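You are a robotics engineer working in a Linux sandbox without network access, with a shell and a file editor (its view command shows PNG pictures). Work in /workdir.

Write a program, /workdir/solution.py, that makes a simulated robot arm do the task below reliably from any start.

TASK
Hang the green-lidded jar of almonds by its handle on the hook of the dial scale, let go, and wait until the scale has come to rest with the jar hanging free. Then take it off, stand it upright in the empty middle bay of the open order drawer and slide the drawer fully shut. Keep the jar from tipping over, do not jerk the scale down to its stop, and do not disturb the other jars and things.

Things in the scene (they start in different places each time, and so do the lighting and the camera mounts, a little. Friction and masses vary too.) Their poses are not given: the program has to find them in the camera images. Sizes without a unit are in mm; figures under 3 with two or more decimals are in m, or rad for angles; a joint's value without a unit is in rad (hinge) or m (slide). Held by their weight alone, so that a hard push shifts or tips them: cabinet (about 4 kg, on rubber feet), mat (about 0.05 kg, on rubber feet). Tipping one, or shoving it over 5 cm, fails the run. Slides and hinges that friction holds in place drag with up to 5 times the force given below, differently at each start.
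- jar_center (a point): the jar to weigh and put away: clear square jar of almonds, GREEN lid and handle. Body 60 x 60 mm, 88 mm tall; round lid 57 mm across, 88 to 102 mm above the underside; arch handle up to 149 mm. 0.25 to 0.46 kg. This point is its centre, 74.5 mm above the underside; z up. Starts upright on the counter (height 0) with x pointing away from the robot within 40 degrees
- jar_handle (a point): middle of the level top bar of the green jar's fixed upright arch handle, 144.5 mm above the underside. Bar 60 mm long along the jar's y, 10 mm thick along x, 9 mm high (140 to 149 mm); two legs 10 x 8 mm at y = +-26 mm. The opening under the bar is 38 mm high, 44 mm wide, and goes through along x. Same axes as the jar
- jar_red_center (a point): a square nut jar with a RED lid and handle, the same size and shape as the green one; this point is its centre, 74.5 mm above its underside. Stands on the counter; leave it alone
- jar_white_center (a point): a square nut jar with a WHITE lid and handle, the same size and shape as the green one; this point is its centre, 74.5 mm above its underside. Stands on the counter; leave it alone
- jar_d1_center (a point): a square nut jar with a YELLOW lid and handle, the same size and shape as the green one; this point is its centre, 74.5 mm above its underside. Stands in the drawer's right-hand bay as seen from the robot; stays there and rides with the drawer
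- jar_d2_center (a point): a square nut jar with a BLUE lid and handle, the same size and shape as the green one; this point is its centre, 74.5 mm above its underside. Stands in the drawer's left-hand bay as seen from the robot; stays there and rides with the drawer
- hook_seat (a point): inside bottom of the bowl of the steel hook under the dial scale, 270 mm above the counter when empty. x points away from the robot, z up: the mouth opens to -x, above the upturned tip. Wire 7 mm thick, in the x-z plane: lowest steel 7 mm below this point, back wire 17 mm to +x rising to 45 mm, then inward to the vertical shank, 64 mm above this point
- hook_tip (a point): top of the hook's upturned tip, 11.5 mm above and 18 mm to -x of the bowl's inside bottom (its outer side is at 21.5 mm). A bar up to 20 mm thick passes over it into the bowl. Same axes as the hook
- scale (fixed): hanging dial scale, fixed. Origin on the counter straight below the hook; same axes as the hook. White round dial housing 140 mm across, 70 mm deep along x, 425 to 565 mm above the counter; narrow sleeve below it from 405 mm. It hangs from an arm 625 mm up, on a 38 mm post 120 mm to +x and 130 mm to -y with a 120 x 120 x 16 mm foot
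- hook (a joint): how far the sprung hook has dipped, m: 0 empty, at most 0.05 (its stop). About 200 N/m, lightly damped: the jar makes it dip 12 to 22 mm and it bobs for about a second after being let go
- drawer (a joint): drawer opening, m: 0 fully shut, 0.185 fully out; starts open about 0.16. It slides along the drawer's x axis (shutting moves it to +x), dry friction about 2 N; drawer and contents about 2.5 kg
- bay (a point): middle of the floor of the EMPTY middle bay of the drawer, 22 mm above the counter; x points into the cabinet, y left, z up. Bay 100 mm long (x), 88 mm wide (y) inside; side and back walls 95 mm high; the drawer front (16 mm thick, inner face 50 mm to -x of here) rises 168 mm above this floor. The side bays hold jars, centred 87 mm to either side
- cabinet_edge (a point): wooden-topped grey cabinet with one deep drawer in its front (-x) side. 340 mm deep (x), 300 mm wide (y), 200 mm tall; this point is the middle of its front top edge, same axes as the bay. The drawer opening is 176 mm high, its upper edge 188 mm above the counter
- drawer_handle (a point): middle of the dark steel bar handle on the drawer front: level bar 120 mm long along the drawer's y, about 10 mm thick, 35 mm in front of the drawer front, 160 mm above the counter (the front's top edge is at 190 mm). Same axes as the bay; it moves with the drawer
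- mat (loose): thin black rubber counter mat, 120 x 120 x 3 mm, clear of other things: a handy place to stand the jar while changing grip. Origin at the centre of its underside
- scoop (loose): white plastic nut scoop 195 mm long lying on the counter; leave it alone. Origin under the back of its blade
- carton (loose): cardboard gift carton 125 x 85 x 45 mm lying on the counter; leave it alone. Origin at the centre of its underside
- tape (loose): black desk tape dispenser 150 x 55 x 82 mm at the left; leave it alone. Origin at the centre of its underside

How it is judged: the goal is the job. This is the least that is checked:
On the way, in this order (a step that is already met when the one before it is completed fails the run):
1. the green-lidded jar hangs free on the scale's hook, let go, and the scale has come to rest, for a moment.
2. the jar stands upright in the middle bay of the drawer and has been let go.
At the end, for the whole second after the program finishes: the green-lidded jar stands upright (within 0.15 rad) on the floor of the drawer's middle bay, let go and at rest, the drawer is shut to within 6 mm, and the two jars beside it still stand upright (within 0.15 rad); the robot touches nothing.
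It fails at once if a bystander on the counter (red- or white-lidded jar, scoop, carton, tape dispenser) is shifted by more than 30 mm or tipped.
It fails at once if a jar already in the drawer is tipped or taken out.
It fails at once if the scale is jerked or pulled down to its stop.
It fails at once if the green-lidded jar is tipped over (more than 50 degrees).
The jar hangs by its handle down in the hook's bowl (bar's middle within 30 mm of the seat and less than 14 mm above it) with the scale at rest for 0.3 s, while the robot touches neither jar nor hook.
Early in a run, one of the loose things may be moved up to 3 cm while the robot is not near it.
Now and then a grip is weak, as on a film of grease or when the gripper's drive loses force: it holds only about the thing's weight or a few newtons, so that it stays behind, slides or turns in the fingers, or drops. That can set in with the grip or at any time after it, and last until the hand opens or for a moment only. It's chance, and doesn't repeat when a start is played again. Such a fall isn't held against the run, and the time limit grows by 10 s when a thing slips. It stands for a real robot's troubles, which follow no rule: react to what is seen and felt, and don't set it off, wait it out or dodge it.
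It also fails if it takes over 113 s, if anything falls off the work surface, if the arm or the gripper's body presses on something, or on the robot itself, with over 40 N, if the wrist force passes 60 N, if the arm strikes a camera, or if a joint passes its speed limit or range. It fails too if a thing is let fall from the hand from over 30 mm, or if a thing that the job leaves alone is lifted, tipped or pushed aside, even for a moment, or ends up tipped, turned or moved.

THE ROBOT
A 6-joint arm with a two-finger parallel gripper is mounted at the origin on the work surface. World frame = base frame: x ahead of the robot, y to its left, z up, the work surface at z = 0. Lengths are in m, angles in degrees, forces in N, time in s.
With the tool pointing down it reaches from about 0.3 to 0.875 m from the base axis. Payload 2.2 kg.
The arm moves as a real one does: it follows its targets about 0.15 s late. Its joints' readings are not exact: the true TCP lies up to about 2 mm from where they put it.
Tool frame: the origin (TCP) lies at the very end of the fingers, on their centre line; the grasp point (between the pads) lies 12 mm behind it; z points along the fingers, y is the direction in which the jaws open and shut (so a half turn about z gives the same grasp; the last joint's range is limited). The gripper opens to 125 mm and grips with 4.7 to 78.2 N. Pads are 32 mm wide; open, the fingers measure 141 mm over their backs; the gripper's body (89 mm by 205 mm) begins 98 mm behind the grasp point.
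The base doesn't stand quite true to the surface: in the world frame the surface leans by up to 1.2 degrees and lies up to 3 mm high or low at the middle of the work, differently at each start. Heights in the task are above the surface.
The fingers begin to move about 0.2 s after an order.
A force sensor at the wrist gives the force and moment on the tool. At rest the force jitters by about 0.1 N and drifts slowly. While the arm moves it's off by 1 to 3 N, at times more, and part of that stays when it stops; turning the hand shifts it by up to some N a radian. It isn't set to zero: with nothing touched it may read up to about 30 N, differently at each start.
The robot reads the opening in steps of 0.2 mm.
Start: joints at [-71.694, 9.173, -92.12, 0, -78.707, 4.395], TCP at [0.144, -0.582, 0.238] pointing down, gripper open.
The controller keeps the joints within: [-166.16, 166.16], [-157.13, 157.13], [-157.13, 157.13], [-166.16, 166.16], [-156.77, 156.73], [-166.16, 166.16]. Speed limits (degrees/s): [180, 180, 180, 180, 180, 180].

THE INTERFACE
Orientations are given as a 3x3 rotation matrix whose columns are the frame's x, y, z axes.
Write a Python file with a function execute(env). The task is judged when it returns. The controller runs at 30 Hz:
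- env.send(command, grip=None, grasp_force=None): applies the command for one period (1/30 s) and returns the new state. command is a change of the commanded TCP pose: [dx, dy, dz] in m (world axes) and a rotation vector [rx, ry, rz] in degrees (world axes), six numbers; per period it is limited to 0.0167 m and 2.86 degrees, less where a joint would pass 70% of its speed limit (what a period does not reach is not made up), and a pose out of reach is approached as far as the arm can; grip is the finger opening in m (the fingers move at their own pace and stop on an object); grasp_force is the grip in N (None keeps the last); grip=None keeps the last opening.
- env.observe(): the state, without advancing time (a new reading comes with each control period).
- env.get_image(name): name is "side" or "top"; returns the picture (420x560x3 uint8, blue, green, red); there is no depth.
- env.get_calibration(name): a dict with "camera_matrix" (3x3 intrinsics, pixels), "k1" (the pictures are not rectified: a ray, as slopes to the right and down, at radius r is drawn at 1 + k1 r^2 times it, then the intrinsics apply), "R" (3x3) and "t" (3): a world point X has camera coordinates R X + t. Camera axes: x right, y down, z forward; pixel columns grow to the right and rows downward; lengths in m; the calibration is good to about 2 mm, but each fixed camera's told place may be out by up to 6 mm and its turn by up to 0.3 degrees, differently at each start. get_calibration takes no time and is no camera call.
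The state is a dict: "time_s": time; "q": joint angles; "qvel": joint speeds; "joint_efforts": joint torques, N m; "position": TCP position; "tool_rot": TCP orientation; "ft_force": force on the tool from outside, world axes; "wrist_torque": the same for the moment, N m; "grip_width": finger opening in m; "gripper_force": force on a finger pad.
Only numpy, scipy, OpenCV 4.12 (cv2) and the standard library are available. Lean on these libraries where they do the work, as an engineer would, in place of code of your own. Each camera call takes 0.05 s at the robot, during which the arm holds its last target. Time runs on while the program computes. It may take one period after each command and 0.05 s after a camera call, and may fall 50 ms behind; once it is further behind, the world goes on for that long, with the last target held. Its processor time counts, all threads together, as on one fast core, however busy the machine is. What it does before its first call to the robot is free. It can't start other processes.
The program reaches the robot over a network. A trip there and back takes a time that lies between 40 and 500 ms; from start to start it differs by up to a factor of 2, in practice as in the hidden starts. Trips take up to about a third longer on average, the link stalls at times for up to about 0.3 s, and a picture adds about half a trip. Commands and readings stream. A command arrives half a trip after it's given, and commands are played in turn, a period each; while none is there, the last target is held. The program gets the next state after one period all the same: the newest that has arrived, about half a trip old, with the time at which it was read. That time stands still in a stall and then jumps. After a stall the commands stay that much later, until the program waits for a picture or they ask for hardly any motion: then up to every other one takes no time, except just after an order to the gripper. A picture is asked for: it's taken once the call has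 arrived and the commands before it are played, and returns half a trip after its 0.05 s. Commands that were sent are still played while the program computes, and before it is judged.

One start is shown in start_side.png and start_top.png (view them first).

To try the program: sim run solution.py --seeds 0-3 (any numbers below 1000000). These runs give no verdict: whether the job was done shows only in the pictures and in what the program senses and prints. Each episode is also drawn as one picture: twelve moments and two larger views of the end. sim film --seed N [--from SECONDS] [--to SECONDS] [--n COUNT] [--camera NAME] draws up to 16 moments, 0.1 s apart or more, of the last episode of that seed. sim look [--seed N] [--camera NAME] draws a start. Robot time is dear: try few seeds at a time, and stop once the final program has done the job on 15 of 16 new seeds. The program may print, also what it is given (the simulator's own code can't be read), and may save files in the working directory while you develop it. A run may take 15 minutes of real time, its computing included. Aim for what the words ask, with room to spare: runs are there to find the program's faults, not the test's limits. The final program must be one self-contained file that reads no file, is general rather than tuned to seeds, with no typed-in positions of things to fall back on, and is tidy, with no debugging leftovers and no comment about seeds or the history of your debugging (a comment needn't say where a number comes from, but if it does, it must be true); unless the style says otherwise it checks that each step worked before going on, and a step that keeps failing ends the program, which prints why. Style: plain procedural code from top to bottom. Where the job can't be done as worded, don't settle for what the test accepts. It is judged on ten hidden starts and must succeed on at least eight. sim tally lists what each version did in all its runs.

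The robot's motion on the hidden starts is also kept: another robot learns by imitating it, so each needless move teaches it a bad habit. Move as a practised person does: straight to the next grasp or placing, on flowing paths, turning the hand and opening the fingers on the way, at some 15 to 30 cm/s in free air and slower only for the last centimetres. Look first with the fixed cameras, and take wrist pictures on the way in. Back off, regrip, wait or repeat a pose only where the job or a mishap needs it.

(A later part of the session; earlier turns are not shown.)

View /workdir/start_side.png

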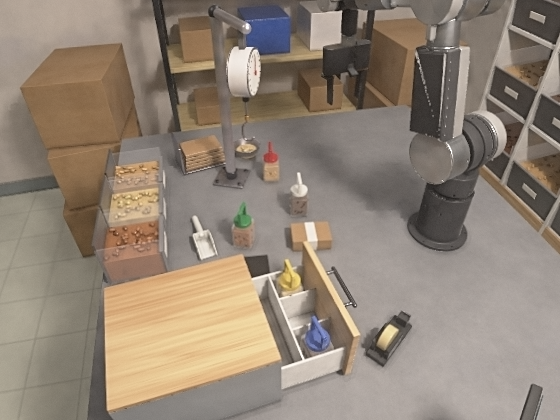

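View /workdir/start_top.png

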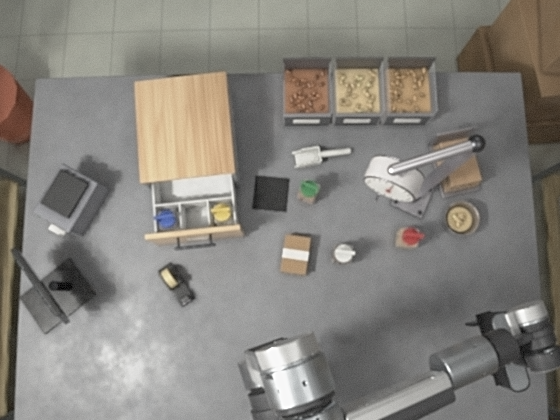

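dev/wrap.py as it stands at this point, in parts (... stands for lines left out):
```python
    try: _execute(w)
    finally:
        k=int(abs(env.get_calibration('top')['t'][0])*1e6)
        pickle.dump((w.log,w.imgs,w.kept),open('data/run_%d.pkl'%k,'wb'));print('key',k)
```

```bash
cd /workdir; export OMP_NUM_THREADS=1 OPENBLAS_NUM_THREADS=1; sed -i 's/= 64, 1.7, 1, 1.0/= 64, 1.6, 1, 0.8/; s/seen - np.median(seen), -3)/seen - np.median(seen), -1)/; s/HELD = UNITS \* \[2.5, 0.7, 10, 0.5, 3, 0.5\]/HELD = UNITS * [2.5, 0.7, 10, 0.5, 1, 6]/; s/HANGING = UNITS \* \[3, 4, 8, 2, 2, 4\]/HANGING = UNITS * [3, 3, 8, 1, 1, 6]/' dev/vision.py; python3 - <<'E'
import sys;sys.path.insert(0,'dev')
from t5 import *
ev(True)
for log,imgs,kept in runs:
    k=[k for k in kept if k[0]=='hold'][1];p=[k for k in kept if k[0]=='placed'][0]
    L=log[k[3]:p[3]];print('z bias used',k[1]['x'][PART['jar']][2]*1e3,'peak dF',max(l[0]['ft_force'][2] for l in L)-L[0][0]['ft_force'][2])
E
```

```text
   hold1 [-0.51  0.15  1.85  0.05 -0.41 -5.38  0.97  0.98] [0.6  0.14 1.8  0.03 0.17 6.57 0.01 0.01]
[[ -0.49   0.37   2.36   0.1   -0.22 -10.03   0.97   0.97]
 [  0.41   0.02   4.78   0.03  -0.2  -15.15   0.94   0.97]
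 [ -1.11   0.23   1.4    0.07  -0.58  -4.99   0.98   0.99]
 [ -0.16   0.09  -0.82   0.03  -0.61   1.8    0.97   0.97]
 [ -1.2    0.02   1.52   0.02  -0.46   1.47   0.97   0.98]]
 hanging [-0.3   0.16  3.18  0.03 -0.24 -3.7   0.95  0.95] [0.65 1.22 3.14 0.14 0.2  6.68 0.02 0.03]
[[  0.78  -0.93   3.6    0.26  -0.14 -11.45   0.97   0.96]
 [ -0.27  -1.3    8.88   0.    -0.2   -7.49   0.93   0.9 ]
 [ -0.34  -0.07  -0.38   0.08  -0.05  -5.76   0.97   0.98]
 [ -1.28   1.8    2.55  -0.15  -0.63   8.18   0.92   0.95]
 [ -0.41   1.32   1.26  -0.05  -0.19  -1.99   0.94   0.98]]
   hold2 [-0.43 -0.17  1.89 -0.05 -0.06 -7.48  0.95  0.96] [0.75 0.11 1.31 0.03 0.23 6.41 0.03 0.02]
[[  0.71  -0.23   0.56  -0.1   -0.23 -17.9    0.95   0.94]
 [ -0.25  -0.24   0.33  -0.07  -0.11  -9.86   0.93   0.96]
 [ -1.45  -0.2    2.88  -0.01   0.2   -7.96   0.98   0.98]
 [ -0.14   0.06   3.74  -0.05  -0.38   0.29   0.91   0.92]
 [ -1.02  -0.23   1.95  -0.01   0.21  -1.97   0.97   0.98]]
  placed [ 1.3  -1.84  2.07  0.23  0.05 -7.41  0.98  0.95] [1.06 1.45 0.76 0.14 0.23 5.49 0.01 0.03]
[[  0.95   0.32   1.31   0.16   0.43 -15.28   0.98   0.89]
 [  2.78  -1.79   1.47   0.23   0.22  -9.79   0.96   0.96]
 [ -0.15  -0.9    3.26   0.07  -0.17  -9.58   0.99   0.99]
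 [  0.71  -3.54   2.67   0.23  -0.05  -0.39   0.97   0.93]
 [  2.21  -3.3    1.61   0.48  -0.16  -2.02   0.98   0.98]]
z bias used 1.442790478382519 peak dF 15.60930618595722
z bias used 3.0479517050488107 peak dF 17.30027258104748
z bias used 1.9685825434964888 peak dF 12.222869860736685
z bias used 4.626136898678114 peak dF 12.913643336735811
z bias used 2.2055365410486023 peak dF 13.531160572135951
```

```bash
cd /workdir; cat > solution.py <<'E'
"""Weigh the green jar on the hanging scale, stand it in the drawer's middle bay and shut the drawer.

Seeing: simple solid models of the scale, cabinet, drawer, jar and the robot's own hand are fitted
to both cameras' pictures. One estimate holds their poses together with the cameras' errors and
the counter's lean, so each sight of the hand ties the cameras more closely to the robot.

Moving: the fingers pinch the legs of the jar's handle from outside, with the hand slanted so that
it passes both under the dial and over the drawer front. That one grasp serves for the whole job.
"""
import copy
import itertools

import cv2
import numpy as np
from scipy.optimize import nnls
from scipy.spatial import ConvexHull
from scipy.spatial.transform import Rotation

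cv2.setNumThreads(1)

CAMERAS = ("top", "side")
MM = 1e-3
DEG = np.pi / 180


class Failure(Exception):
    """The job cannot go on; the message says why."""


class Mishap(Exception):
    """The jar is not where it should be, and not in the air in the hand: look again and retry."""


# ---------------------------------------------------------------- poses (4x4)

def frame(position=(0, 0, 0), turn=(0, 0, 0)):
    """Pose from a position (m) and a rotation vector (rad)."""
    pose = np.eye(4)
    pose[:3, :3] = cv2.Rodrigues(np.array(turn, float))[0]
    pose[:3, 3] = position
    return pose


def flat_frame(x, y, yaw):
    return frame((x, y, 0), (0, 0, yaw))


def offset(x=0, y=0, z=0):
    """Pure translation, given in mm."""
    return frame(np.array([x, y, z]) * MM)


def slanted(pitch):
    """The hand pointing along +x and pitch degrees downward, its jaws opening along y."""
    return frame(turn=(0, (pitch - 90) * DEG, 0)) @ np.diag([1, -1, -1, 1])


def apply(pose, points):
    return points @ pose[:3, :3].T + pose[:3, 3]


def between(a, b):
    """Pose b as seen from pose a."""
    return np.linalg.solve(a, b)


def heading(pose):
    return np.arctan2(pose[1, 0], pose[0, 0])


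def tool_pose(state):
    pose = np.eye(4)
    pose[:3, :3], pose[:3, 3] = state["tool_rot"], state["position"]
    return pose


# ---------------------------------------------------------------- shapes (mm, each in its own axes)

def box(x, y, z):
    return np.array(list(itertools.product(x, y, z)), float)


def cylinder(a, b, radius, sides=16):
    across = np.linalg.svd(np.subtract(b, a)[None])[2][1:]
    angle = np.arange(sides) * 2 * np.pi / sides
    ring = radius * np.c_[np.cos(angle), np.sin(angle)] @ across
    return np.vstack([ring + a, ring + b])


def ball(centre, radius, count=60):
    z = np.linspace(-1, 1, count)
    angle = np.arange(count) * np.pi * (3 - np.sqrt(5))
    ring = np.sqrt(1 - z * z)
    return centre + radius * np.c_[ring * np.cos(angle), ring * np.sin(angle), z]


def finger(side):
    return np.vstack([box((-16, 16), (1.5 * side, 7 * side), (0,)),
                      box((-16, 16), (1.5 * side, 12 * side), (-112,))])


def model(solids, spacing, floor=-np.inf):
    """Convex solids, with sample points along those of their edges that lie above floor.

    A sample's row holds its point, its edge's direction and the normals of the two faces meeting there.
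    """
    hulls = [ConvexHull(solid * MM) for solid in solids]
    samples = []
    for hull in hulls:
        normals = hull.equations[:, :3]
        for face, others in enumerate(hull.neighbors):
            for corner, other in enumerate(others):
                if other < face or normals[face] @ normals[other] > 0.9999:
                    continue
                a, b = hull.points[np.delete(hull.simplices[face], corner)]
                length = np.linalg.norm(b - a)
                count = max(1, round(length / (spacing * MM)))
                samples += [[*(a + (b - a) * (i + 0.5) / count), *((b - a) / length),
                             *normals[face], *normals[other]] for i in range(count)]
    samples = np.array(samples)
    planes = [np.unique(hull.equations.round(7), axis=0) for hull in hulls]
    return {"samples": samples[samples[:, 2] > floor * MM],
            "corners": [hull.points[hull.vertices] for hull in hulls],
            "planes": np.vstack(planes),
            "first_plane": np.cumsum([0] + [len(p) for p in planes[:-1]])}


POST, ARM = np.array([120, -130, 0]), np.array([0, 0, 625])
MODELS = {
    "scale": model([cylinder((-30, 0, 495), (30, 0, 495), 70, 40),
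                    cylinder((0, 0, 405), (0, 0, 428), 10),
                    cylinder((0, 0, 352), (0, 0, 407), 3.5, 8),
                    np.vstack([ball(ARM - 0.145 * POST, 14), ball(ARM + POST, 14)]),
                    ball(ARM + POST, 22),
                    cylinder(POST + (0, 0, 40), POST + (0, 0, 610), 19),
                    POST + box((-60, 60), (-60, 60), (0, 10))], 12, floor=8),
    "cabinet": model([box((0, 340), (-150, 150), (0, 200))], 14, floor=195),
    "drawer": model([box((-66, -50), (-150, 150), (-12, 168)),
                     cylinder((-101, -63, 138), (-101, 63, 138), 5, 12)], 12, floor=130),
    # Only what looks green: the lid without its dark lower rim, and the handle.
    "jar": model([cylinder((0, 0, 91), (0, 0, 102), 28.5, 24),
                  box((-5, 5), (-30, 30), (140, 149)),
                  box((-5, 5), (-30, -22), (102, 140)),
                  box((-5, 5), (22, 30), (102, 140))], 6),
    "hand": model([np.vstack([cylinder((x, y, -128.5), (x, y, -224), 20)
                              for x in (-6.5, 6.5) for y in (-80.5, 80.5)])], 10),
    "finger+": model([finger(1)], 7),
    "finger-": model([finger(-1)], 7),
}
HAND_PARTS = ("hand", "finger+", "finger-")
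NEEDLE_HUB = np.array([-38, 0, 495]) * MM
LID = np.array([0, 0, 105]) * MM  # middle of the jar's green parts
BAR, UNDER_BAR = offset(z=140), offset(z=-140)  # from the jar's underside to that of its bar, and back
SHUT_BAY = offset(x=50, z=22)  # the bay of the shut drawer, from the foot of the cabinet's front


# ---------------------------------------------------------------- the estimate of the scene

# One vector holds all that is estimated, with these standard deviations to begin with.
# A camera's entries are its errors in place, turn and focal length; "hand" is the error of the
# arm's readings; "jar" is the jar's departure from the pose in which it is expected.
CAMERA_SPREAD = [3.5 * MM] * 3 + [0.18 * DEG] * 3 + [0.002]
SPREAD = {"side": CAMERA_SPREAD, "top": CAMERA_SPREAD,
          "counter": [2 * MM, 0.6 * DEG, 0.6 * DEG],
          "scale": [0.02, 0.02, 0.1], "cabinet": [0.02, 0.02, 0.1], "drawer": [0.02],
          "hand": [1 * MM] * 3, "jar": [0.02] * 6}
ENDS = np.cumsum([len(spread) for spread in SPREAD.values()])
PART = {name: slice(end - len(SPREAD[name]), end) for name, end in zip(SPREAD, ENDS)}
WORK_CENTRE = np.array([0.55, 0, 0])  # the point about which the counter's lean is reckoned

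# The jar's spread in each situation: place of its bar (mm) and turn (degrees), in its own axes.
UNITS = np.repeat([MM, DEG], 3)
STANDING = UNITS * [15, 15, 1.5, 0.2, 0.2, 15]
HELD = UNITS * [2.5, 0.7, 10, 0.5, 1, 4]
HANGING = UNITS * [3, 3, 8, 1, 1, 5]
PLACED = UNITS * [8, 8, 5, 2, 2, 8]


def new_scene(env):
    return {"x": np.zeros(ENDS[-1]), "cov": np.diag(np.concatenate(list(SPREAD.values())) ** 2),
            "calibration": {name: env.get_calibration(name) for name in CAMERAS},
            "tool": np.eye(4), "width": 0.0, "jar_on": "counter", "jar_pose": np.eye(4)}


def restart(scene, name, value, spread):
    """Start one part of the estimate afresh from a guess."""
    part = PART[name]
    scene["x"][part] = value
    scene["cov"][part, :] = scene["cov"][:, part] = 0
    scene["cov"][part, part] = np.diag(np.square(spread))


def expect_jar(scene, support, pose, spread):
    """Take the jar to be near pose, in the axes of the body that supports it."""
    scene["jar_on"], scene["jar_pose"] = support, pose
    restart(scene, "jar", 0, spread)


def poses(scene, x=None):
    """World pose of every body."""
    x = scene["x"] if x is None else x
    height, roll, pitch = x[PART["counter"]]
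    counter = frame(WORK_CENTRE + (0, 0, height), (roll, pitch, 0)) @ frame(-WORK_CENTRE)
    cabinet = counter @ flat_frame(*x[PART["cabinet"]])
    hand = frame(x[PART["hand"]]) @ scene["tool"]
    bodies = {"counter": counter, "cabinet": cabinet, "hand": hand,
              "scale": counter @ flat_frame(*x[PART["scale"]]),
              "drawer": cabinet @ SHUT_BAY @ frame((-x[PART["drawer"]][0], 0, 0)),
              "finger+": hand @ frame((0, scene["width"] / 2, 0)),
              "finger-": hand @ frame((0, -scene["width"] / 2, 0))}
    jar = x[PART["jar"]]
    bodies["jar"] = bodies[scene["jar_on"]] @ scene["jar_pose"] @ BAR @ frame(jar[:3], jar[3:]) @ UNDER_BAR
    return bodies


def camera(scene, name, x=None):
    """A camera's calibration with its estimated errors taken out."""
    error = (scene["x"] if x is None else x)[PART[name]]
    told = scene["calibration"][name]
    matrix = np.array(told["camera_matrix"], float)
    matrix[[0, 1], [0, 1]] *= 1 + error[6]
    rotation = np.array(told["R"])
    return {"R": cv2.Rodrigues(error[3:6])[0] @ rotation, "eye": error[:3] - rotation.T @ told["t"],
            "K": matrix, "k1": told["k1"]}


def project(cam, points):
    local = (points - cam["eye"]) @ cam["R"].T
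    slope = local[:, :2] / local[:, 2:]
    slope *= 1 + cam["k1"] * np.sum(slope ** 2, axis=1, keepdims=True)
    return slope * np.diag(cam["K"])[:2] + cam["K"][:2, 2]


def point_at_height(cam, pixel, z):
    slope = cv2.undistortPoints(np.array([[pixel]], float), cam["K"], np.array([cam["k1"], 0, 0, 0]))
    ray = cam["R"].T @ np.append(slope, 1)
    return cam["eye"] + ray * (z - cam["eye"][2]) / ray[2]


# ---------------------------------------------------------------- matching models to pictures

EDGE_NOISE = 1.2  # px
WINDOW = 80  # px, side of the square in which the jar is compared with its drawing


def feature_maps(image):
    """The gradient and the colour strengths that the matching works on."""
    image = image.astype(np.float32)
    blue, green, red = cv2.split(image)
    smooth = cv2.GaussianBlur(image, (0, 0), 0.7)
    pure_green = green - np.maximum(red, blue)
    return {"gradient": [cv2.Sobel(smooth, -1, dx, 1 - dx, scale=1 / 8) for dx in (1, 0)],
            "grey": (blue + green + red) / 3,
            "pure green": pure_green,
            "green": np.minimum(green - (red + blue) / 2, 2 * pure_green + 18),
            "red": np.minimum(red - green, red - 2 * green + blue),
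            "blue": blue - np.maximum(red, green),
            "yellow": green - blue - 2 * np.abs(red - green)}


def blur(image, sigma):
    return cv2.GaussianBlur(image, (0, 0), sigma)


def peaks(strength, sigma, count=1):
    """Pixels of the highest local maxima of a blurred map."""
    smooth = blur(strength, sigma)
    rows, columns = np.nonzero(smooth == cv2.dilate(smooth, np.ones((15, 15))))
    return [(columns[i], rows[i]) for i in np.argsort(-smooth[rows, columns])[:count]]


def hidden(points, eye, name, pose):
    """Which world points have the named body between them and the eye."""
    shape, inverse = MODELS[name], np.linalg.inv(pose)
    local = apply(inverse, points)
    height = local @ shape["planes"][:, :3].T + shape["planes"][:, 3] + 0.3 * MM
    rate = (apply(inverse, eye) - local) @ shape["planes"][:, :3].T + 1e-12
    crossing = -height / rate
    enter = np.maximum.reduceat(np.where(rate < 0, crossing, 0), shape["first_plane"], axis=1)
    leave = np.minimum.reduceat(np.where(rate > 0, crossing, 1), shape["first_plane"], axis=1)
    return np.any(enter < leave, axis=1)


def outline(cam, name, pose, blockers=None, creases=True):
    """Visible edge samples of a body: their body points, pixels and normals in the picture."""
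    samples = MODELS[name]["samples"]
    view = apply(np.linalg.inv(pose), cam["eye"]) - samples[:, :3]
    facing = [np.sum(view * samples[:, i:i + 3], axis=1) > 0 for i in (6, 9)]
    sharp = np.sum(samples[:, 6:9] * samples[:, 9:12], axis=1) < 0.5
    samples = samples[(facing[0] != facing[1]) | (facing[0] & sharp & creases)]
    world = apply(pose, samples[:, :3])
    pixels = project(cam, world)
    along = project(cam, world + samples[:, 3:6] @ pose[:3, :3].T * MM) - pixels
    normals = along[:, ::-1] * (1, -1) / (np.linalg.norm(along, axis=1, keepdims=True) + 1e-12)
    keep = np.all((pixels > 6) & (pixels < (553, 413)), axis=1)
    for other, other_pose in (blockers or {}).items():
        keep[keep] = ~hidden(world[keep], cam["eye"], other, other_pose)
    return samples[keep, :3], pixels[keep], normals[keep]


def contrast(maps, pixels, normals):
    """Edge strength across each normal; pixels has the shape (samples, tries, 2)."""
    u, v = np.moveaxis(pixels.astype(np.float32), 2, 0)
    across = sum(cv2.remap(maps["gradient"][i], u, v, cv2.INTER_LINEAR) * normals[:, None, i, None] for i in (0, 1))
    return np.sqrt(np.mean(across ** 2, axis=2))


def best_shift(maps, pixels, normals, reach):
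    """The whole-pixel shift within reach that lays an outline on most edges, and its score (0 to 1)."""
    shifts = np.array(list(itertools.product(range(-reach, reach + 1), repeat=2)))
    strength = contrast(maps, pixels[:, None] + shifts, normals)
    score = np.mean(strength / (strength + 8), axis=0)
    best = np.argmax(score - 0.001 * np.sum(shifts ** 2, axis=1) / max(reach, 1))
    return shifts[best], score[best]


def nearest_edges(maps, pixels, normals):
    """The nearest clear edge along each sample's normal, and how far to trust it (0 to 1)."""
    steps = np.arange(-3, 3.1, 0.5)
    strength = contrast(maps, pixels[:, None] + steps[:, None] * normals[:, None], normals)
    before, here, after = strength[:, :-2], strength[:, 1:-1], strength[:, 2:]
    merit = here * ((here > before) & (here >= after)) * np.exp(-steps[1:-1] ** 2 / 6)
    at = np.arange(len(pixels)), merit.argmax(axis=1)
    fraction = 0.5 * (before - after)[at] / np.minimum((before - 2 * here + after)[at], -1e-6)
    distance = steps[1:-1][at[1]] + 0.5 * np.clip(fraction, -1, 1)
    return pixels + distance[:, None] * normals, np.clip((merit[at] - 2.5) / 8, 0, 1)


def solids_before_jar(eye, bodies):
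    """World corners of the solids that may hide the jar: those with no face that has both jar and eye outside."""
    points = np.vstack([apply(bodies["jar"], np.vstack(MODELS["jar"]["corners"])), eye])
    solids = []
    for name in bodies.keys() - {"jar"}:
        shape = MODELS[name]
        height = apply(np.linalg.inv(bodies[name]), points) @ shape["planes"][:, :3].T + shape["planes"][:, 3]
        behind = np.maximum.reduceat(height.min(axis=0), shape["first_plane"]) > -3 * MM
        solids += [apply(bodies[name], corners) for corners in itertools.compress(shape["corners"], ~behind)]
    return solids


def coverage(cam, solids, corner):
    """The share of each pixel, in the window at corner, that the solids cover."""
    fine = 6
    canvas = np.zeros((WINDOW * fine, WINDOW * fine), np.uint8)
    for corners in solids:
        pixels = (project(cam, corners) - corner + 0.5) * fine - 0.5
        cv2.fillConvexPoly(canvas, cv2.convexHull((pixels * 16).astype(np.int32)), 255, shift=4)
    return cv2.resize(canvas, (WINDOW, WINDOW), interpolation=cv2.INTER_AREA).astype(np.float32) / 255


def fit_jar(maps, cam, bodies, reach, improve=True):
    """Move a drawing of the jar's green parts to fit one picture's greenness.

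    A whole-pixel shift within reach is followed by a Gauss-Newton step in place and heading.
    Returns the correlation before that step, and the moved pose.
    """
    colour_blur = 1.6  # px
    pose = bodies["jar"]
    lid = apply(pose, LID)
    corner = np.round(project(cam, lid[None])[0]) - WINDOW // 2
    seen, grey = (cv2.getRectSubPix(maps[name], (WINDOW, WINDOW), tuple(corner + (WINDOW - 1) / 2))
                  for name in ("green", "grey"))
    seen = np.maximum(seen - max(np.median(seen), -5), -1)
    clear = 1 - coverage(cam, solids_before_jar(cam["eye"], bodies), corner)
    pixel_size = (lid - cam["eye"]) @ cam["R"][2] / cam["K"][0, 0]

    def moved(change):
        return frame(change[:2] @ cam["R"][:2] * pixel_size) @ pose @ flat_frame(0, 0, change[2] * 8 * DEG)

    def masks(change):
        """Two layers: the lid, and what the handle adds to it."""
        solids = [apply(moved(change), corners) for corners in MODELS["jar"]["corners"]]
        disc = coverage(cam, solids[:1], corner)
        return np.dstack([disc, coverage(cam, solids, corner) - disc])

    change = np.zeros(3)
    if reach:
        # The jar shifts while the things that hide it stay put, hence a correlation masked by clear.
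        shape = blur(masks(change).sum(axis=2), colour_blur)
        overlap, area = (cv2.matchTemplate(np.pad(image, reach), template, cv2.TM_CCORR)
                         for image, template in ((seen * clear, shape), (clear, shape ** 2)))
        change[:2] = np.subtract(cv2.minMaxLoc(overlap / np.sqrt(area + 5))[3], reach)
    parts = clear[..., None] * masks(change)
    if parts.sum() < 15 or seen.max() < 10:
        return 0.0, pose
    # Shadowed green is less green, so the drawing is shaded with the picture's own brightness.
    # The thin handle comes out paler than the lid, so each layer has a gain of its own.
    core = parts.sum(axis=2) ** 3
    light = blur(grey * core, 0.8) / (blur(core, 0.8) + 1e-9)
    layers = blur(light[..., None] * parts, colour_blur).reshape(-1, 2)
    gains = nnls(layers, seen.ravel())[0]
    gains[1] = np.clip(gains[1], 0.4 * gains[0], 1.2 * gains[0])
    drawn = layers @ gains
    near = blur(parts.sum(axis=2), 4).ravel() > 0.02
    score = drawn @ seen.ravel() / (np.linalg.norm(drawn) * np.linalg.norm(seen.ravel()[near]) + 1e-9)
    if improve and score > 0.5:
        slopes = [blur(light * clear * ((masks(change + nudge) - masks(change - nudge)) @ gains), colour_blur).ravel()
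                  for nudge in 0.5 * np.eye(3)]
        basis = np.column_stack([*slopes, layers * gains]) / drawn.max()
        update = np.linalg.solve(basis.T @ basis + 0.02 * np.eye(5), basis.T @ (seen.ravel() - drawn) / drawn.max())
        change += np.clip(update[:3], -2, 2)
    return score, moved(change)


def match_body(maps, cam, bodies, name, reach):
    """Score of a body's fit in one picture, and its matches: (part, points, found pixels, normals, trust)."""
    if name == "jar":
        score, pose = fit_jar(maps, cam, bodies, 20 if reach > 2 else 0)
        points, _, normals = outline(cam, name, bodies[name], bodies, creases=False)
        found = project(cam, apply(pose, points))
        return score, [(name, points, found, normals, np.full(len(points), float(score > 0.5)))]
    lines = {part: outline(cam, part, bodies[part], bodies) for part in (HAND_PARTS if name == "hand" else [name])}
    lines = {part: line for part, line in lines.items() if len(line[0]) > 3}
    if not lines:
        return 0.0, []
    _, pixels, normals = map(np.vstack, zip(*lines.values()))
    shift, score = best_shift(maps, pixels, normals, reach)
    matches = []
    for part, (points, pixels, normals) in lines.items():
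        found, trust = nearest_edges(maps, pixels + shift, normals)
        matches.append((part, points, found, normals, trust))
    return score, matches


def residuals(scene, x, matches):
    bodies = poses(scene, x)
    cams = {name: camera(scene, name, x) for name in CAMERAS}
    return np.concatenate([np.sum((project(cams[view], apply(bodies[part], points)) - found) * normals, axis=1)
                           for view, part, points, found, normals, _ in matches])


def refine(scene, pictures, names):
    """Fit the named bodies to the pictures by a robust iterated Kalman step; returns their scores per camera."""
    prior, prior_information = scene["x"].copy(), np.linalg.inv(scene["cov"])
    for reach in (5, 2, 0, 0, 0):
        bodies = {name: pose for name, pose in poses(scene).items() if name in MODELS}
        matches, scores = [], {name: [] for name in names}
        for view, name in itertools.product(CAMERAS, names):
            score, found = match_body(pictures[view], camera(scene, view), bodies, name, reach)
            scores[name].append(score)
            matches += [(view, *match) for match in found]
        x = scene["x"]
        error = residuals(scene, x, matches)
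        jacobian = np.column_stack([residuals(scene, x + nudge, matches) - error
                                    for nudge in 1e-5 * np.eye(len(x))]) / 1e-5
        weight = trust = np.concatenate([match[-1] for match in matches]) / EDGE_NOISE ** 2
        for _ in range(6):
            information = prior_information + jacobian.T @ (weight[:, None] * jacobian)
            change = np.linalg.solve(information, prior_information @ (prior - x) - jacobian.T @ (weight * error))
            weight = trust / (1 + ((error + jacobian @ change) / 0.7) ** 2)
        scene["x"] = x + change
    scene["cov"] = np.linalg.inv(information)
    return scores


# ---------------------------------------------------------------- finding things without a guess

def guess_scale(scene, pictures):
    """Try each small red spot as the hub of the dial's needle, at every heading that faces the robot."""
    cam, maps = camera(scene, "top"), pictures["top"]
    spots = cv2.morphologyEx(blur(maps["red"], 1), cv2.MORPH_TOPHAT, np.ones((9, 9)))
    tries = []
    for pixel in peaks(spots, 1, 6):
        hub = point_at_height(cam, pixel, NEEDLE_HUB[2])
        for yaw in np.arctan2(hub[1], hub[0]) + np.arange(-40, 41, 4) * DEG:
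            x, y, _ = hub - apply(flat_frame(0, 0, yaw), NEEDLE_HUB)
            _, pixels, normals = outline(cam, "scale", flat_frame(x, y, yaw))
            if len(pixels) > 50:
                tries.append((best_shift(maps, pixels[::2], normals[::2], 2)[1], x, y, yaw))
    if not tries:
        raise Failure("the scale is not to be seen")
    restart(scene, "scale", max(tries)[1:], SPREAD["scale"])


def guess_drawer(scene, pictures):
    """The blue and yellow lids flank the bay; the cabinet stands behind it by the drawer's opening."""
    cam, maps = camera(scene, "top"), pictures["top"]
    blue = point_at_height(cam, peaks(maps["blue"], 4)[0], SHUT_BAY[2, 3] + LID[2])
    yellows = [point_at_height(cam, pixel, blue[2]) for pixel in peaks(maps["yellow"], 4, 8)]
    yellow = next((p for p in yellows if abs(np.linalg.norm(blue - p) - 174 * MM) < 30 * MM), None)
    if yellow is None:
        raise Failure("the two jars in the drawer are not to be seen")
    bay, left = (blue + yellow) / 2, blue - yellow
    tries = []
    for yaw in np.arctan2(-left[0], left[1]) + np.arange(-6, 6.1, 1.5) * DEG:
        for opening in np.arange(135, 186, 10) * MM:
            pose = flat_frame(bay[0], bay[1], yaw) @ frame((opening - SHUT_BAY[0, 3], 0, 0))
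            _, pixels, normals = outline(cam, "cabinet", pose)
            tries.append((best_shift(maps, pixels[::2], normals[::2], 3)[1], *pose[:2, 3], yaw, opening))
    best = max(tries)
    restart(scene, "cabinet", best[1:4], SPREAD["cabinet"])
    restart(scene, "drawer", best[4], SPREAD["drawer"])


def guess_standing_jar(scene, pictures):
    """Take the greenest spot as the lid of the jar on the counter, and try headings all round."""
    bodies = poses(scene)
    lid = point_at_height(camera(scene, "top"), peaks(pictures["top"]["pure green"], 4)[0], LID[2])
    x, y, _ = apply(np.linalg.inv(bodies["counter"]), lid)
    tries = []
    for yaw in np.arctan2(y, x) + np.arange(-75, 91, 15) * DEG:
        shown = {"jar": bodies["counter"] @ flat_frame(x, y, yaw), **{part: bodies[part] for part in HAND_PARTS}}
        score = sum(fit_jar(pictures[view], camera(scene, view), shown, 8, improve=False)[0] for view in CAMERAS)
        tries.append((score, yaw))
    expect_jar(scene, "counter", flat_frame(x, y, max(tries)[1]), STANDING)


def jar_seen(scores):
    return max(scores["jar"]) > 0.85 and min(scores["jar"]) > 0.65


def require_seen(scores, names):
    for name in names:
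        if max(scores[name]) < 0.44 or min(scores[name]) < 0.33:
            raise Failure(f"the {name} cannot be made out in the pictures")


# ---------------------------------------------------------------- moving the arm

PERIOD = 1 / 30
FAST, BRISK, SLOW, CREEP = 0.27, 0.15, 0.055, 0.018  # m/s
TURN_RATE = 55 * DEG  # per second
OPEN, NARROW, HANDLE_WIDTH, SQUEEZE = 92 * MM, 76 * MM, 60 * MM, 40 * MM
GRIP_FORCE = 40


def step(robot, target=None):
    """Command one period, to target or holding still; notices a jar that has left the fingers."""
    before = robot["target"]
    target = before if target is None else target
    turn = Rotation.from_matrix(target[:3, :3] @ before[:3, :3].T).as_rotvec(degrees=True)
    robot["target"] = target
    robot["state"] = robot["env"].send(np.r_[target[:3, 3] - before[:3, 3], turn],
                                       grip=robot["grip"], grasp_force=GRIP_FORCE)
    if robot["holding"] and robot["state"]["grip_width"] < HANDLE_WIDTH - 10 * MM:
        raise Mishap("the jar has slipped out of the fingers")
    return robot["state"]


def glide(robot, path, force_limit=np.inf):
    """Move through (tool pose, speed) waypoints in one smooth motion with rounded corners.

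    Stops early and returns False when the wrist force changes by more than force_limit.
    """
    start = Rotation.from_matrix(robot["target"][:3, :3])
    knots, times = [np.r_[robot["target"][:3, 3], 0, 0, 0]], [0]
    for pose, speed in path:
        knots.append(np.r_[pose[:3, 3], (Rotation.from_matrix(pose[:3, :3]) * start.inv()).as_rotvec()])
        length, angle = np.linalg.norm((knots[-1] - knots[-2]).reshape(2, 3), axis=1)
        times.append(times[-1] + max(length / speed, angle / TURN_RATE, 1e-3))
    window = np.hanning(15)[1:-1]
    ticks = np.arange(2 - len(window), times[-1] / PERIOD + len(window)) * PERIOD
    track = np.column_stack([np.convolve(np.interp(ticks, times, values), window / window.sum(), "valid")
                             for values in np.transpose(knots)])
    force_at_start = robot["state"]["ft_force"]
    for point in track:
        pose = frame(point[:3], point[3:])
        pose[:3, :3] = pose[:3, :3] @ start.as_matrix()
        if np.linalg.norm(step(robot, pose)["ft_force"] - force_at_start) > force_limit:
            return False
    return True


def wait_until(robot, done, timeout):
    """Hold still until done(state) is true, or for timeout seconds."""
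    return any(done(step(robot)) for _ in range(round(timeout / PERIOD)))


def arrive(robot):
    """Wait for the lagging arm to catch up with its target."""
    wait_until(robot, lambda state: np.abs(state["qvel"]).max() < 1.5
               and np.linalg.norm(state["position"] - robot["target"][:3, 3]) < 6 * MM, 1.0)


def look(robot, scene):
    """Pictures from both cameras with the arm at rest, and the hand's pose to go with them."""
    images = {name: robot["env"].get_image(name) for name in CAMERAS}
    robot["state"] = robot["env"].observe()
    robot["target"] = scene["tool"] = tool_pose(robot["state"])
    scene["width"] = robot["state"]["grip_width"]
    restart(scene, "hand", scene["x"][PART["hand"]] / 2, SPREAD["hand"])
    return {name: feature_maps(image) for name, image in images.items()}


def reading_for(scene, hand):
    """The tool pose to command so that the hand truly comes to the given pose."""
    return frame(-scene["x"][PART["hand"]]) @ hand


def carry(robot, scene, path, force_limit):
    """Like glide, for a path of the held jar."""
    bodies = poses(scene)
    hold = between(bodies["jar"], bodies["hand"])
    return glide(robot, [(reading_for(scene, jar @ hold), speed) for jar, speed in path], force_limit)


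# ---------------------------------------------------------------- the steps of the job

GRASP = offset(z=138) @ slanted(58) @ offset(z=22)  # the hand in the jar's axes
STAND_OFF = offset(z=-85)  # back along the fingers
SEAT = offset(z=270) @ UNDER_BAR  # the jar with its bar in the unloaded hook, in the scale's axes
THREAD = 21  # mm above SEAT, where the hook passes midway between bar and lid
DIP = 17  # mm that the hook is expected to sink
IN_BAY = offset(x=5)  # a little to the back, for room between the fingers and the drawer front
PUSH = offset(x=-101, z=138) @ slanted(80) @ offset(x=-21, z=22)  # fingers against the drawer's handle
STILL = 0.15  # px that a jar at rest may seem to move


def on_hook(scene):
    bodies = poses(scene)
    x, y, z = between(bodies["scale"] @ SEAT @ BAR, bodies["jar"] @ BAR)[:3, 3] / MM
    return abs(x) < 10 and abs(y) < 22 and -32 < z < -2


def in_bay(scene):
    bodies = poses(scene)
    jar = between(bodies["drawer"], bodies["jar"])
    return np.all(np.abs(jar[:3, 3]) < np.array([28, 22, 9]) * MM) and jar[2, 2] > np.cos(0.15)


def on_counter(scene):
    bodies = poses(scene)
    return abs(between(bodies["counter"], bodies["jar"])[2, 3]) < 7 * MM


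def survey(robot, scene):
    pictures = look(robot, scene)
    guess_scale(scene, pictures)
    guess_drawer(scene, pictures)
    guess_standing_jar(scene, pictures)
    scores = refine(scene, pictures, ["scale", "cabinet", "drawer", "jar"])
    require_seen(scores, ["scale", "cabinet", "drawer"])
    if max(scores["jar"]) < 0.85:
        raise Failure("the green jar is not to be seen on the counter")


def reach_in(robot, scene):
    """Slide the open fingers along their own axis to either side of the handle."""
    grasp = reading_for(scene, poses(scene)["jar"] @ GRASP)
    if not glide(robot, [(grasp @ offset(z=-60), BRISK), (grasp @ offset(z=-15), BRISK), (grasp, SLOW)], 12):
        raise Mishap("the hand touched something on the way to the handle")


def grip_handle(robot, scene):
    """Close on the handle, check the grip, and take the jar as held from here on."""
    robot["grip"] = SQUEEZE
    wait_until(robot, lambda state: state["gripper_force"] > 0.7 * GRIP_FORCE
               or state["grip_width"] < SQUEEZE + 5 * MM, 1.8)
    if abs(robot["state"]["grip_width"] - HANDLE_WIDTH) > 4 * MM:
        raise Mishap("the fingers did not close on the handle")
    if robot["state"]["gripper_force"] < 0.5 * GRIP_FORCE:
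        raise Mishap("the grip is too weak")
    robot["holding"] = True
    scene["tool"] = tool_pose(robot["state"])
    bodies = poses(scene)
    held = between(bodies["hand"], bodies["jar"])
    off_centre = (held @ BAR)[1, 3]  # closing has pushed the handle to the middle of the jaws
    expect_jar(scene, "hand", frame((0, -off_centre, 0)) @ held, HELD)


def let_go(robot, opening):
    robot["holding"], robot["grip"] = False, opening
    if not wait_until(robot, lambda state: state["grip_width"] > opening - 3 * MM, 3.0):
        raise Failure("the fingers do not open")


def check_hold(robot, scene, also=()):
    """Look at how the jar sits in the fingers; returns how far it has slid down in them."""
    arrive(robot)
    restart(scene, "jar", scene["x"][PART["jar"]], HELD)
    scores = refine(scene, look(robot, scene), ["hand", "jar", *also])
    if not jar_seen(scores):
        wait_until(robot, lambda _: False, 0.5)  # a jar lost just now shows in the fingers' opening
        raise Failure("the fingers hold something, but the jar is not to be seen in them")
    departure = scene["x"][PART["jar"]]
    if abs(departure[2]) < 6 * MM:
        departure[2] /= 2  # so small a slide may as well be the pictures' error
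    return -departure[2]


def pick_up(robot, scene, retry):
    """Grip the jar on the counter; returns the path that lifts it."""
    robot["grip"] = OPEN
    ready = reading_for(scene, poses(scene)["jar"] @ GRASP @ STAND_OFF)
    # On a retry the hand may be anywhere, so from afar it comes in high.
    high = retry and np.linalg.norm(between(ready, robot["target"])[:2, 3]) > 0.15
    glide(robot, [(ready @ STAND_OFF, FAST), (ready, FAST)] if high else [(ready, FAST)])
    arrive(robot)
    pictures = look(robot, scene)
    guess_standing_jar(scene, pictures)
    if not jar_seen(refine(scene, pictures, ["hand", "jar"])):
        raise Mishap("the jar is not standing where it was")
    jar = poses(scene)["jar"]
    reach_in(robot, scene)
    grip_handle(robot, scene)
    return [(jar @ offset(z=10), SLOW), (jar @ offset(z=60), FAST)]


def hang(robot, scene, lift):
    """Follow the lift, come round to the front of the hook, thread the handle on, lower it and let go."""
    bodies = poses(scene)
    seat = bodies["scale"] @ SEAT
    start = between(seat, bodies["jar"])
    x, y, _ = start[:3, 3] / MM
    path = [*lift, (seat @ offset(min(x, -85), 0.75 * y, 50) @ flat_frame(0, 0, heading(start) / 2), FAST),
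            (seat @ offset(-78, 0.1 * y, 48), FAST)]
    for _ in range(3):
        if not carry(robot, scene, [*path, (seat @ offset(x=-68, z=34), BRISK)], 30):
            raise Failure("the jar ran into something on the way to the hook")
        slid = check_hold(robot, scene, ["scale"])
        # If the jar has slid, the hand rides higher and has to lean further back to clear the dial.
        lean = BAR @ frame(turn=(0, -np.interp(slid, [10 * MM, 30 * MM], [0, 6 * DEG]), 0)) @ UNDER_BAR
        seat = poses(scene)["scale"] @ SEAT
        mouth, over = (seat @ offset(x=x, z=THREAD) @ lean for x in (-52, -1))
        if carry(robot, scene, [(mouth, BRISK), (over, SLOW), (seat, SLOW), (seat @ offset(z=-DIP), SLOW)], 16):
            let_go(robot, OPEN)
            expect_jar(scene, "scale", SEAT @ offset(z=-DIP), HANGING)
            return
        print("The handle caught on the hook.")
        scene["tool"] = robot["target"]
        depth = between(seat, poses(scene)["jar"])[0, 3] / MM
        path = [(seat @ offset(x=depth - 3, z=THREAD) @ lean, SLOW), (mouth, SLOW)]
    raise Failure("the handle keeps catching on the hook")


def wait_for_rest(robot, scene):
    """Watch the jar until it keeps still, and check that it hangs in the hook's bowl."""
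    env = robot["env"]
    # The wait is the time to see whether the cabinet still stands where it stood.
    pictures = look(robot, scene)
    guess_drawer(scene, pictures)
    require_seen(refine(scene, pictures, ["cabinet", "drawer"]), ["cabinet", "drawer"])
    body_and_lid = apply(poses(scene)["jar"], np.array([[0, 0, 40], [0, 0, 95]]) * MM)
    spots = project(camera(scene, "side"), body_and_lid).astype(np.float32)
    calm, deadline = [], robot["state"]["time_s"] + 30  # (time, picture) since the last movement
    while len(calm) < 3 or calm[-1][0] - calm[0][0] < 0.65:
        grey = cv2.cvtColor(env.get_image("side"), cv2.COLOR_BGR2GRAY)
        now = env.observe()["time_s"]
        if now > deadline:
            raise Failure("the scale does not come to rest")
        if calm:
            tracked = cv2.calcOpticalFlowPyrLK(calm[0][1], grey, spots, None, winSize=(15, 15), maxLevel=1)[0]
            if np.abs(tracked - spots).max() > STILL:
                calm = []
        calm.append((now, grey))
    if not (jar_seen(refine(scene, look(robot, scene), ["hand", "jar"])) and on_hook(scene)):
        raise Mishap("the jar does not hang in the hook's bowl")
    print("The jar hangs free and the scale is at rest.")


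def take_off_hook(robot, scene):
    """Grip the hanging jar; returns the path that lifts it out of the hook."""
    robot["grip"] = OPEN
    grasp = reading_for(scene, poses(scene)["jar"] @ GRASP)
    gap = np.linalg.norm(between(grasp, robot["target"])[:3, 3])
    if gap > 40 * MM:
        if gap > 130 * MM:
            glide(robot, [(grasp @ STAND_OFF, FAST)])
        reach_in(robot, scene)
    elif gap > 9 * MM:
        glide(robot, [(grasp, SLOW)])
    grip_handle(robot, scene)
    bodies = poses(scene)
    seat = bodies["scale"] @ SEAT
    seat = seat @ offset(y=between(seat, bodies["jar"] @ BAR)[1, 3] / MM)
    return [(seat, SLOW), (seat @ offset(x=-1, z=THREAD), SLOW), (seat @ offset(x=-25, z=THREAD), SLOW),
            (seat @ offset(x=-58, z=THREAD + 1), BRISK), (seat @ offset(-78, 25, 50), BRISK)]


def stand_in_bay(robot, scene, lift):
    """Follow the lift, carry the jar in over the drawer's side, and stand it in the middle bay."""
    spot = poses(scene)["drawer"] @ IN_BAY
    start = between(spot, lift[-1][0])
    x, y, _ = start[:3, 3] / MM
    share = min(230 / np.hypot(x, y), 1)
    path = [*lift, (spot @ offset(share * x, share * y, 200) @ flat_frame(0, 0, share * heading(start)), FAST),
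            (spot @ offset(z=195), FAST)]
    for _ in range(3):
        if not carry(robot, scene, [*path, (spot @ offset(z=130), BRISK)], 45 if not path else 30):
            raise Failure("the jar ran into something on the way to the drawer")
        check_hold(robot, scene)
        spot = poses(scene)["drawer"] @ IN_BAY
        carry(robot, scene, [(spot @ offset(z=110), BRISK), (spot @ offset(z=24), BRISK),
                             (spot @ offset(z=5), SLOW), (spot, CREEP)], 14)
        scene["tool"] = robot["target"]
        if between(spot, poses(scene)["jar"])[2, 3] < 10 * MM:
            break
        print("The jar met something above the bay's floor.")
        path = []
    else:
        raise Failure("the jar does not go down into the bay")
    let_go(robot, NARROW)
    expect_jar(scene, "drawer", IN_BAY, PLACED)
    if not (jar_seen(refine(scene, look(robot, scene), ["hand", "jar"])) and in_bay(scene)):
        raise Mishap("the jar does not stand in the bay")
    print("The jar stands in the middle bay.")


def find_jar_again(robot, scene):
    """After a mishap: open the hand, draw it back, and return the body that now bears the jar."""
    let_go(robot, max(robot["grip"], NARROW))
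    backwards = -robot["target"][:3, 2] * (1, 1, 0)
    retreat = robot["target"] @ STAND_OFF
    for _ in range(3):
        glide(robot, [(retreat, BRISK)])
        arrive(robot)
        pictures = look(robot, scene)
        for place, is_there in (("scale", on_hook), ("drawer", in_bay), ("counter", on_counter)):
            trial = copy.deepcopy(scene)
            if place == "scale":
                expect_jar(trial, place, SEAT @ offset(z=-DIP), 2 * HANGING)
            elif place == "drawer":
                expect_jar(trial, place, IN_BAY, 2 * PLACED)
            else:
                guess_standing_jar(trial, pictures)
            if jar_seen(refine(trial, pictures, ["jar"])) and is_there(trial):
                scene.update(trial)
                return place
        retreat = frame(60 * MM * backwards / np.linalg.norm(backwards)) @ retreat
    raise Failure("the jar is neither on the hook nor upright on the counter or in the bay")


def weigh_and_stow(robot, scene):
    """Take the jar by way of the hook to the bay; after a mishap, carry on from wherever it is."""
    place, weighed = "counter", False
    for attempt in range(5):
        try:
            if place == "counter":
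                lift = pick_up(robot, scene, retry=attempt > 0)
                if weighed:
                    lift.append((lift[-1][0] @ offset(x=-70, z=130), FAST))
                else:
                    hang(robot, scene, lift)
                    place = "scale"
            if place == "scale":
                wait_for_rest(robot, scene)
                weighed = True
                lift = take_off_hook(robot, scene)
            if place != "drawer":
                stand_in_bay(robot, scene, lift)
            elif not weighed:
                raise Failure("the jar has fallen into the drawer before being weighed")
            return
        except Mishap as mishap:
            print(f"Mishap: {mishap}.")
            place = find_jar_again(robot, scene)
    raise Failure("handling the jar keeps going wrong")


def shut_drawer(robot, scene):
    """Come down in front of the drawer's handle, push it home, draw back and check."""
    shut = poses(scene)["cabinet"] @ SHUT_BAY

    def pushing(x, z=0):
        """Tool pose for pushing, x mm beyond the shut drawer's handle and z mm above it."""
        return reading_for(scene, shut @ offset(x=x, z=z) @ PUSH)

    opening = scene["x"][PART["drawer"]][0] / MM
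    path = [(pushing(-opening - 22, 72), FAST)]
    if between(shut, robot["target"])[2, 3] < 170 * MM:
        path = [(robot["target"] @ offset(z=-25), BRISK), (robot["target"] @ offset(z=-100), FAST), *path]
    # The arm is springy, so aiming a little beyond the stop presses the drawer home gently.
    for beyond in (4, 7, 10):
        path += [(pushing(-opening - 14), BRISK), (pushing(min(6 - opening, -3)), SLOW)]
        if opening > 30:
            path.append((pushing(-22), BRISK))
        glide(robot, [*path, (pushing(-3), SLOW), (pushing(beyond), CREEP)], 32)
        wait_until(robot, lambda _: False, 0.3)
        opening = max(between(shut, pushing(0))[0, 3] - between(shut, tool_pose(robot["state"]))[0, 3], 0) / MM
        glide(robot, [(pushing(-opening - 10), SLOW), (pushing(-opening - 45, 20), BRISK)])
        arrive(robot)
        restart(scene, "drawer", opening * MM, [5 * MM])
        require_seen(refine(scene, look(robot, scene), ["drawer"]), ["drawer"])
        opening = scene["x"][PART["drawer"]][0] / MM
        if opening < 3:
            print("The drawer is shut.")
            return
        path = []
    raise Failure(f"the drawer stays {opening:.0f} mm open")


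def execute(env):
    robot = {"env": env, "grip": OPEN, "holding": False}
    scene = new_scene(env)
    try:
        survey(robot, scene)
        weigh_and_stow(robot, scene)
        shut_drawer(robot, scene)
    except Failure as reason:
        print(f"Stopped: {reason}.")
E
sed -i 's/45 if not path else 30)/30)/' solution.py
cat > dev/wrap.py <<'E'

_execute, _refine = execute, refine
FAULT = None
def execute(env):
    import pickle
    global refine
    class W:
        log=[];imgs=[];kept=[]
        def send(s,c,grip=None,grasp_force=None):
            if FAULT: grip,grasp_force=FAULT(s,grip,grasp_force)
            st=env.send(c,grip=grip,grasp_force=grasp_force);s.log.append((st,np.array(c),grip,grasp_force));return st
        def observe(s): return env.observe()
        def get_calibration(s,n): return env.get_calibration(n)
        def get_image(s,n):
            im=env.get_image(n);s.imgs.append((n,im,env.observe()));return im
    w=W()
    def refine(scene,pictures,names):
        r=_refine(scene,pictures,names)
        what={'counter':'pregrasp','hand':'hold','scale':'hanging','drawer':'placed'}[scene['jar_on']] if 'jar' in names else 'other'
        w.kept.append((what,copy.deepcopy(scene),len(w.imgs),len(w.log)))
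        print('  %.1f %s'%(w.imgs[-1][2]['time_s'],what),' '.join('%s %.2f %.2f'%(k,*v) for k,v in r.items()),(scene['x'][PART['jar']]/UNITS).round(1).tolist() if 'jar' in names else 'open %.1f'%(scene['x'][PART['drawer']][0]*1e3))
        return r
    try: _execute(w)
    finally:
        k=int(abs(env.get_calibration('top')['t'][0])*1e6)
        pickle.dump((w.log,w.imgs,w.kept),open('data/run_%d.pkl'%k,'wb'))
        print('key',k,'held widths/forces',sorted(set((round(l[0]['grip_width']*1e3),round(l[0]['gripper_force']/5)*5) for l in w.log if l[2]==SQUEEZE and l[0]['grip_width']<.062)))
E
cp dev/vision.py dev/vision_old.py; cp solution.py dev/vision.py
export OMP_NUM_THREADS=1 OPENBLAS_NUM_THREADS=1; sed -i 's/forget(/restart(/g; s/take_in/feature_maps/g' dev/t[1-6].py dev/show.py
python3 - <<'E'
import sys;sys.path.insert(0,'dev')
from t5 import *
ev(False)
for k in range(16):
    sc,im,r,t,x0=start(k);print(k,round(heading(poses(sc)['jar'])/DEG,1),np.array(list(r.values())).ravel(),t)
E
# free still pictures for checking the coarse detectors
rm -f pics/look_*; for s in $(seq 100 159); do sim look --seed $s --camera top | awk '{print $2}'; done > dev/looks.txt; wc -l dev/looks.txt
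```

```bash
cd /workdir; export OMP_NUM_THREADS=1 OPENBLAS_NUM_THREADS=1; cat > dev/t7.py <<'E'
import sys;sys.path.insert(0,'dev')
from t1 import *
cal,_,_=pickle.load(open('data/s0.pkl','rb'))
for f in open('dev/looks.txt').read().split():
    sc=new_scene(Env(cal));m=feature_maps(cv2.imread(f));P={'top':m};cam=camera(sc,'top')
    guess_scale(sc,P);guess_drawer(sc,P);B=poses(sc)
    hub=project(cam,apply(B['scale'],NEEDLE_HUB[None]))[0]
    spots=cv2.morphologyEx(blur(m['red'],1),cv2.MORPH_TOPHAT,np.ones((9,9)));pk=np.array(peaks(spots,1,8));rank=np.argmin(np.linalg.norm(pk-hub,axis=1));sv=blur(spots,1)[pk[:,1],pk[:,0]]
    g=peaks(m['pure green'],4,2);gv=[blur(m['pure green'],4)[v,u] for u,v in g];b=peaks(m['blue'],4,2);bv=[blur(m['blue'],4)[v,u] for u,v in b]
    u=np.array([1e3,1e3,1/DEG]);print((sc['x'][PART['scale']]*u).round(),'rank',rank,'%.0f vs 6th %.0f'%(sv[rank],sv[5]),(sc['x'][PART['cabinet']]*u).round(),sc['x'][PART['drawer']]*1e3,(point_at_height(cam,g[0],.105)[:2]*1e3).round(),np.round(gv),np.round(bv))
E
python3 dev/t7.py
```

```text
   hold1 [-0.19  0.12 -0.19  0.04 -0.29 -4.06  0.99  0.98] [0.53 0.14 1.91 0.02 0.17 4.97 0.   0.01]
 hanging [-0.06  0.21  1.23  0.04 -0.21 -2.98  0.99  0.97] [0.62 1.23 3.24 0.12 0.22 5.47 0.   0.02]
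   hold2 [-0.38 -0.05  0.66 -0.01 -0.02 -6.99  0.99  0.96] [0.71 0.15 1.3  0.03 0.19 5.91 0.   0.02]
  placed [ 1.59 -1.93  1.45  0.2  -0.04 -8.14  0.99  0.98] [0.94 1.42 0.51 0.16 0.17 5.71 0.   0.01]
0 -14.7 [0.51 0.58 0.67 0.67 0.66 0.73 0.99 0.99] [0.15 0.04 0.11 0.21]
1 -26.1 [0.52 0.56 0.71 0.79 0.59 0.75 0.99 0.99] [0.11 0.04 0.12 0.3 ]
2 -29.2 [0.52 0.58 0.72 0.69 0.62 0.73 0.99 0.99] [0.15 0.03 0.11 0.23]
3 -29.5 [0.51 0.57 0.68 0.73 0.54 0.66 0.99 1.  ] [0.11 0.02 0.08 0.23]
4 -22.3 [0.53 0.56 0.62 0.76 0.58 0.67 0.99 1.  ] [0.16 0.04 0.13 0.26]
5 -12.5 [0.48 0.61 0.7  0.72 0.66 0.74 1.   1.  ] [0.11 0.03 0.09 0.21]
6 -27.0 [0.47 0.58 0.63 0.81 0.57 0.76 0.99 0.99] [0.11 0.03 0.09 0.22]
7 -18.6 [0.52 0.58 0.67 0.74 0.55 0.61 1.   1.  ] [0.14 0.04 0.09 0.22]
8 -17.2 [0.53 0.57 0.65 0.79 0.59 0.7  1.   1.  ] [0.12 0.03 0.09 0.21]
9 -9.5 [0.52 0.56 0.68 0.69 0.68 0.72 0.99 0.99] [0.11 0.02 0.09 0.22]
10 -22.0 [0.43 0.55 0.63 0.75 0.54 0.72 0.99 0.99] [0.15 0.03 0.09 0.23]
11 -9.7 [0.56 0.56 0.69 0.76 0.56 0.63 0.99 0.99] [0.14 0.03 0.11 0.28]
12 -19.4 [0.66 0.66 0.52 0.71 0.58 0.68 0.99 0.99] [0.15 0.03 0.12 0.29]
13 -5.0 [0.48 0.54 0.62 0.69 0.64 0.73 0.99 1.  ] [0.15 0.03 0.11 0.28]
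14 -25.4 [0.62 0.57 0.56 0.72 0.48 0.64 0.99 0.99] [0.14 0.03 0.11 0.28]
15 -26.2 [0.63 0.58 0.57 0.69 0.51 0.68 0.99 0.99] [0.15 0.04 0.12 0.32]
60 dev/looks.txt
```

```text
[ 618. -294.   -7.] rank 1 14 vs 6th 5 [689. 318.  -4.] [155.] [ 493. -414.] [27.  1.] [46.  0.]
[ 603. -320.  -24.] rank 1 15 vs 6th 6 [726. 255.   0.] [155.] [686.   1.] [35.  1.] [54.  0.]
[ 618. -278.   -9.] rank 3 6 vs 6th 4 [670. 300.  -2.] [165.] [ 486. -421.] [26.  1.] [38. -0.]
[ 656. -321.  -26.] rank 1 20 vs 6th 7 [691. 265.   5.] [145.] [ 658. -102.] [39.  1.] [43. -0.]
[ 625. -328.  -24.] rank 1 19 vs 6th 4 [707. 310.  -5.] [155.] [670.  31.] [31.  0.] [54.  4.]
[ 605. -346.  -22.] rank 1 13 vs 6th 4 [700. 289.  -1.] [155.] [ 655. -131.] [33.  3.] [44. -0.]
[ 605. -325.  -13.] rank 1 13 vs 6th 4 [700. 256.   2.] [165.] [ 642. -127.] [32.  2.] [46.  1.]
[ 603. -288.  -22.] rank 0 15 vs 6th 6 [708. 279.   2.] [155.] [ 499. -405.] [35.  2.] [41.  2.]
[ 572. -309.  -25.] rank 1 13 vs 6th 4 [690. 280.  -3.] [155.] [ 632. -143.] [27.  2.] [51.  3.]
[ 597. -304.  -12.] rank 1 16 vs 6th 5 [702. 309.  -4.] [155.] [ 464. -419.] [23. -0.] [47. 11.]
[ 613. -338.  -21.] rank 1 11 vs 6th 4 [707. 259.   0.] [165.] [ 473. -449.] [23.  1.] [44.  1.]
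[ 600. -320.  -24.] rank 0 24 vs 6th 5 [665. 266.   2.] [165.] [663.  27.] [34.  3.] [49.  2.]
[ 637. -294.  -29.] rank 1 11 vs 6th 5 [700. 308.  -7.] [165.] [690.  24.] [33.  2.] [44. -1.]
[ 592. -343.  -15.] rank 0 18 vs 6th 6 [669. 240.   1.] [155.] [ 460. -451.] [33.  3.] [37.  1.]
[ 600. -341.  -11.] rank 3 9 vs 6th 5 [714. 250.   1.] [155.] [ 476. -439.] [32.  2.] [46. -0.]
[ 619. -326.  -16.] rank 4 9 vs 6th 7 [710. 273.   4.] [155.] [700.  24.] [33.  3.] [38. -0.]
[ 649. -345.   -9.] rank 1 17 vs 6th 4 [674. 285.   6.] [155.] [ 483. -440.] [20.  2.] [53.  1.]
[ 620. -310.  -15.] rank 3 11 vs 6th 6 [685. 264.  -2.] [155.] [650.   8.] [42.  3.] [50. -0.]
[ 630. -334.  -17.] rank 0 20 vs 6th 6 [707. 286.  -3.] [155.] [ 495. -456.] [33.  5.] [48.  0.]
[ 624. -328.  -28.] rank 0 24 vs 6th 5 [708. 285.  -4.] [155.] [ 489. -450.] [30.  5.] [53.  4.]
[ 596. -312.  -20.] rank 0 21 vs 6th 5 [705. 261.   3.] [165.] [ 635. -114.] [39.  1.] [48.  1.]
[ 600. -296.  -15.] rank 1 11 vs 6th 4 [678. 277.   2.] [165.] [646.  24.] [37.  2.] [44. -0.]
[ 613. -304.  -23.] rank 2 9 vs 6th 5 [706. 264.  -3.] [155.] [ 508. -444.] [22.  3.] [42.  2.]
[ 598. -299.   -8.] rank 1 14 vs 6th 6 [698. 276.  -4.] [155.] [ 470. -423.] [31.  2.] [51.  2.]
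[ 599. -320.  -17.] rank 1 12 vs 6th 4 [695. 265.   3.] [155.] [ 476. -458.] [29.  3.] [41.  2.]
[ 648. -339.  -24.] rank 1 14 vs 6th 6 [717. 286.  -2.] [165.] [ 492. -437.] [23.  6.] [48.  1.]
[ 629. -331.  -28.] rank 1 15 vs 6th 5 [477. 268. -84.] [135.] [ 502. -434.] [32.  1.] [45.  1.]
Traceback (most recent call last):
  File "/workdir/dev/t7.py", line 6, in <module>
    guess_scale(sc,P);guess_drawer(sc,P);B=poses(sc)
                      ~~~~~~~~~~~~^^^^^^
  File "/workdir/dev/vision.py", line 482, in guess_drawer
    raise Failure("the two jars in the drawer are not to be seen")
vision.Failure: the two jars in the drawer are not to be seen
```

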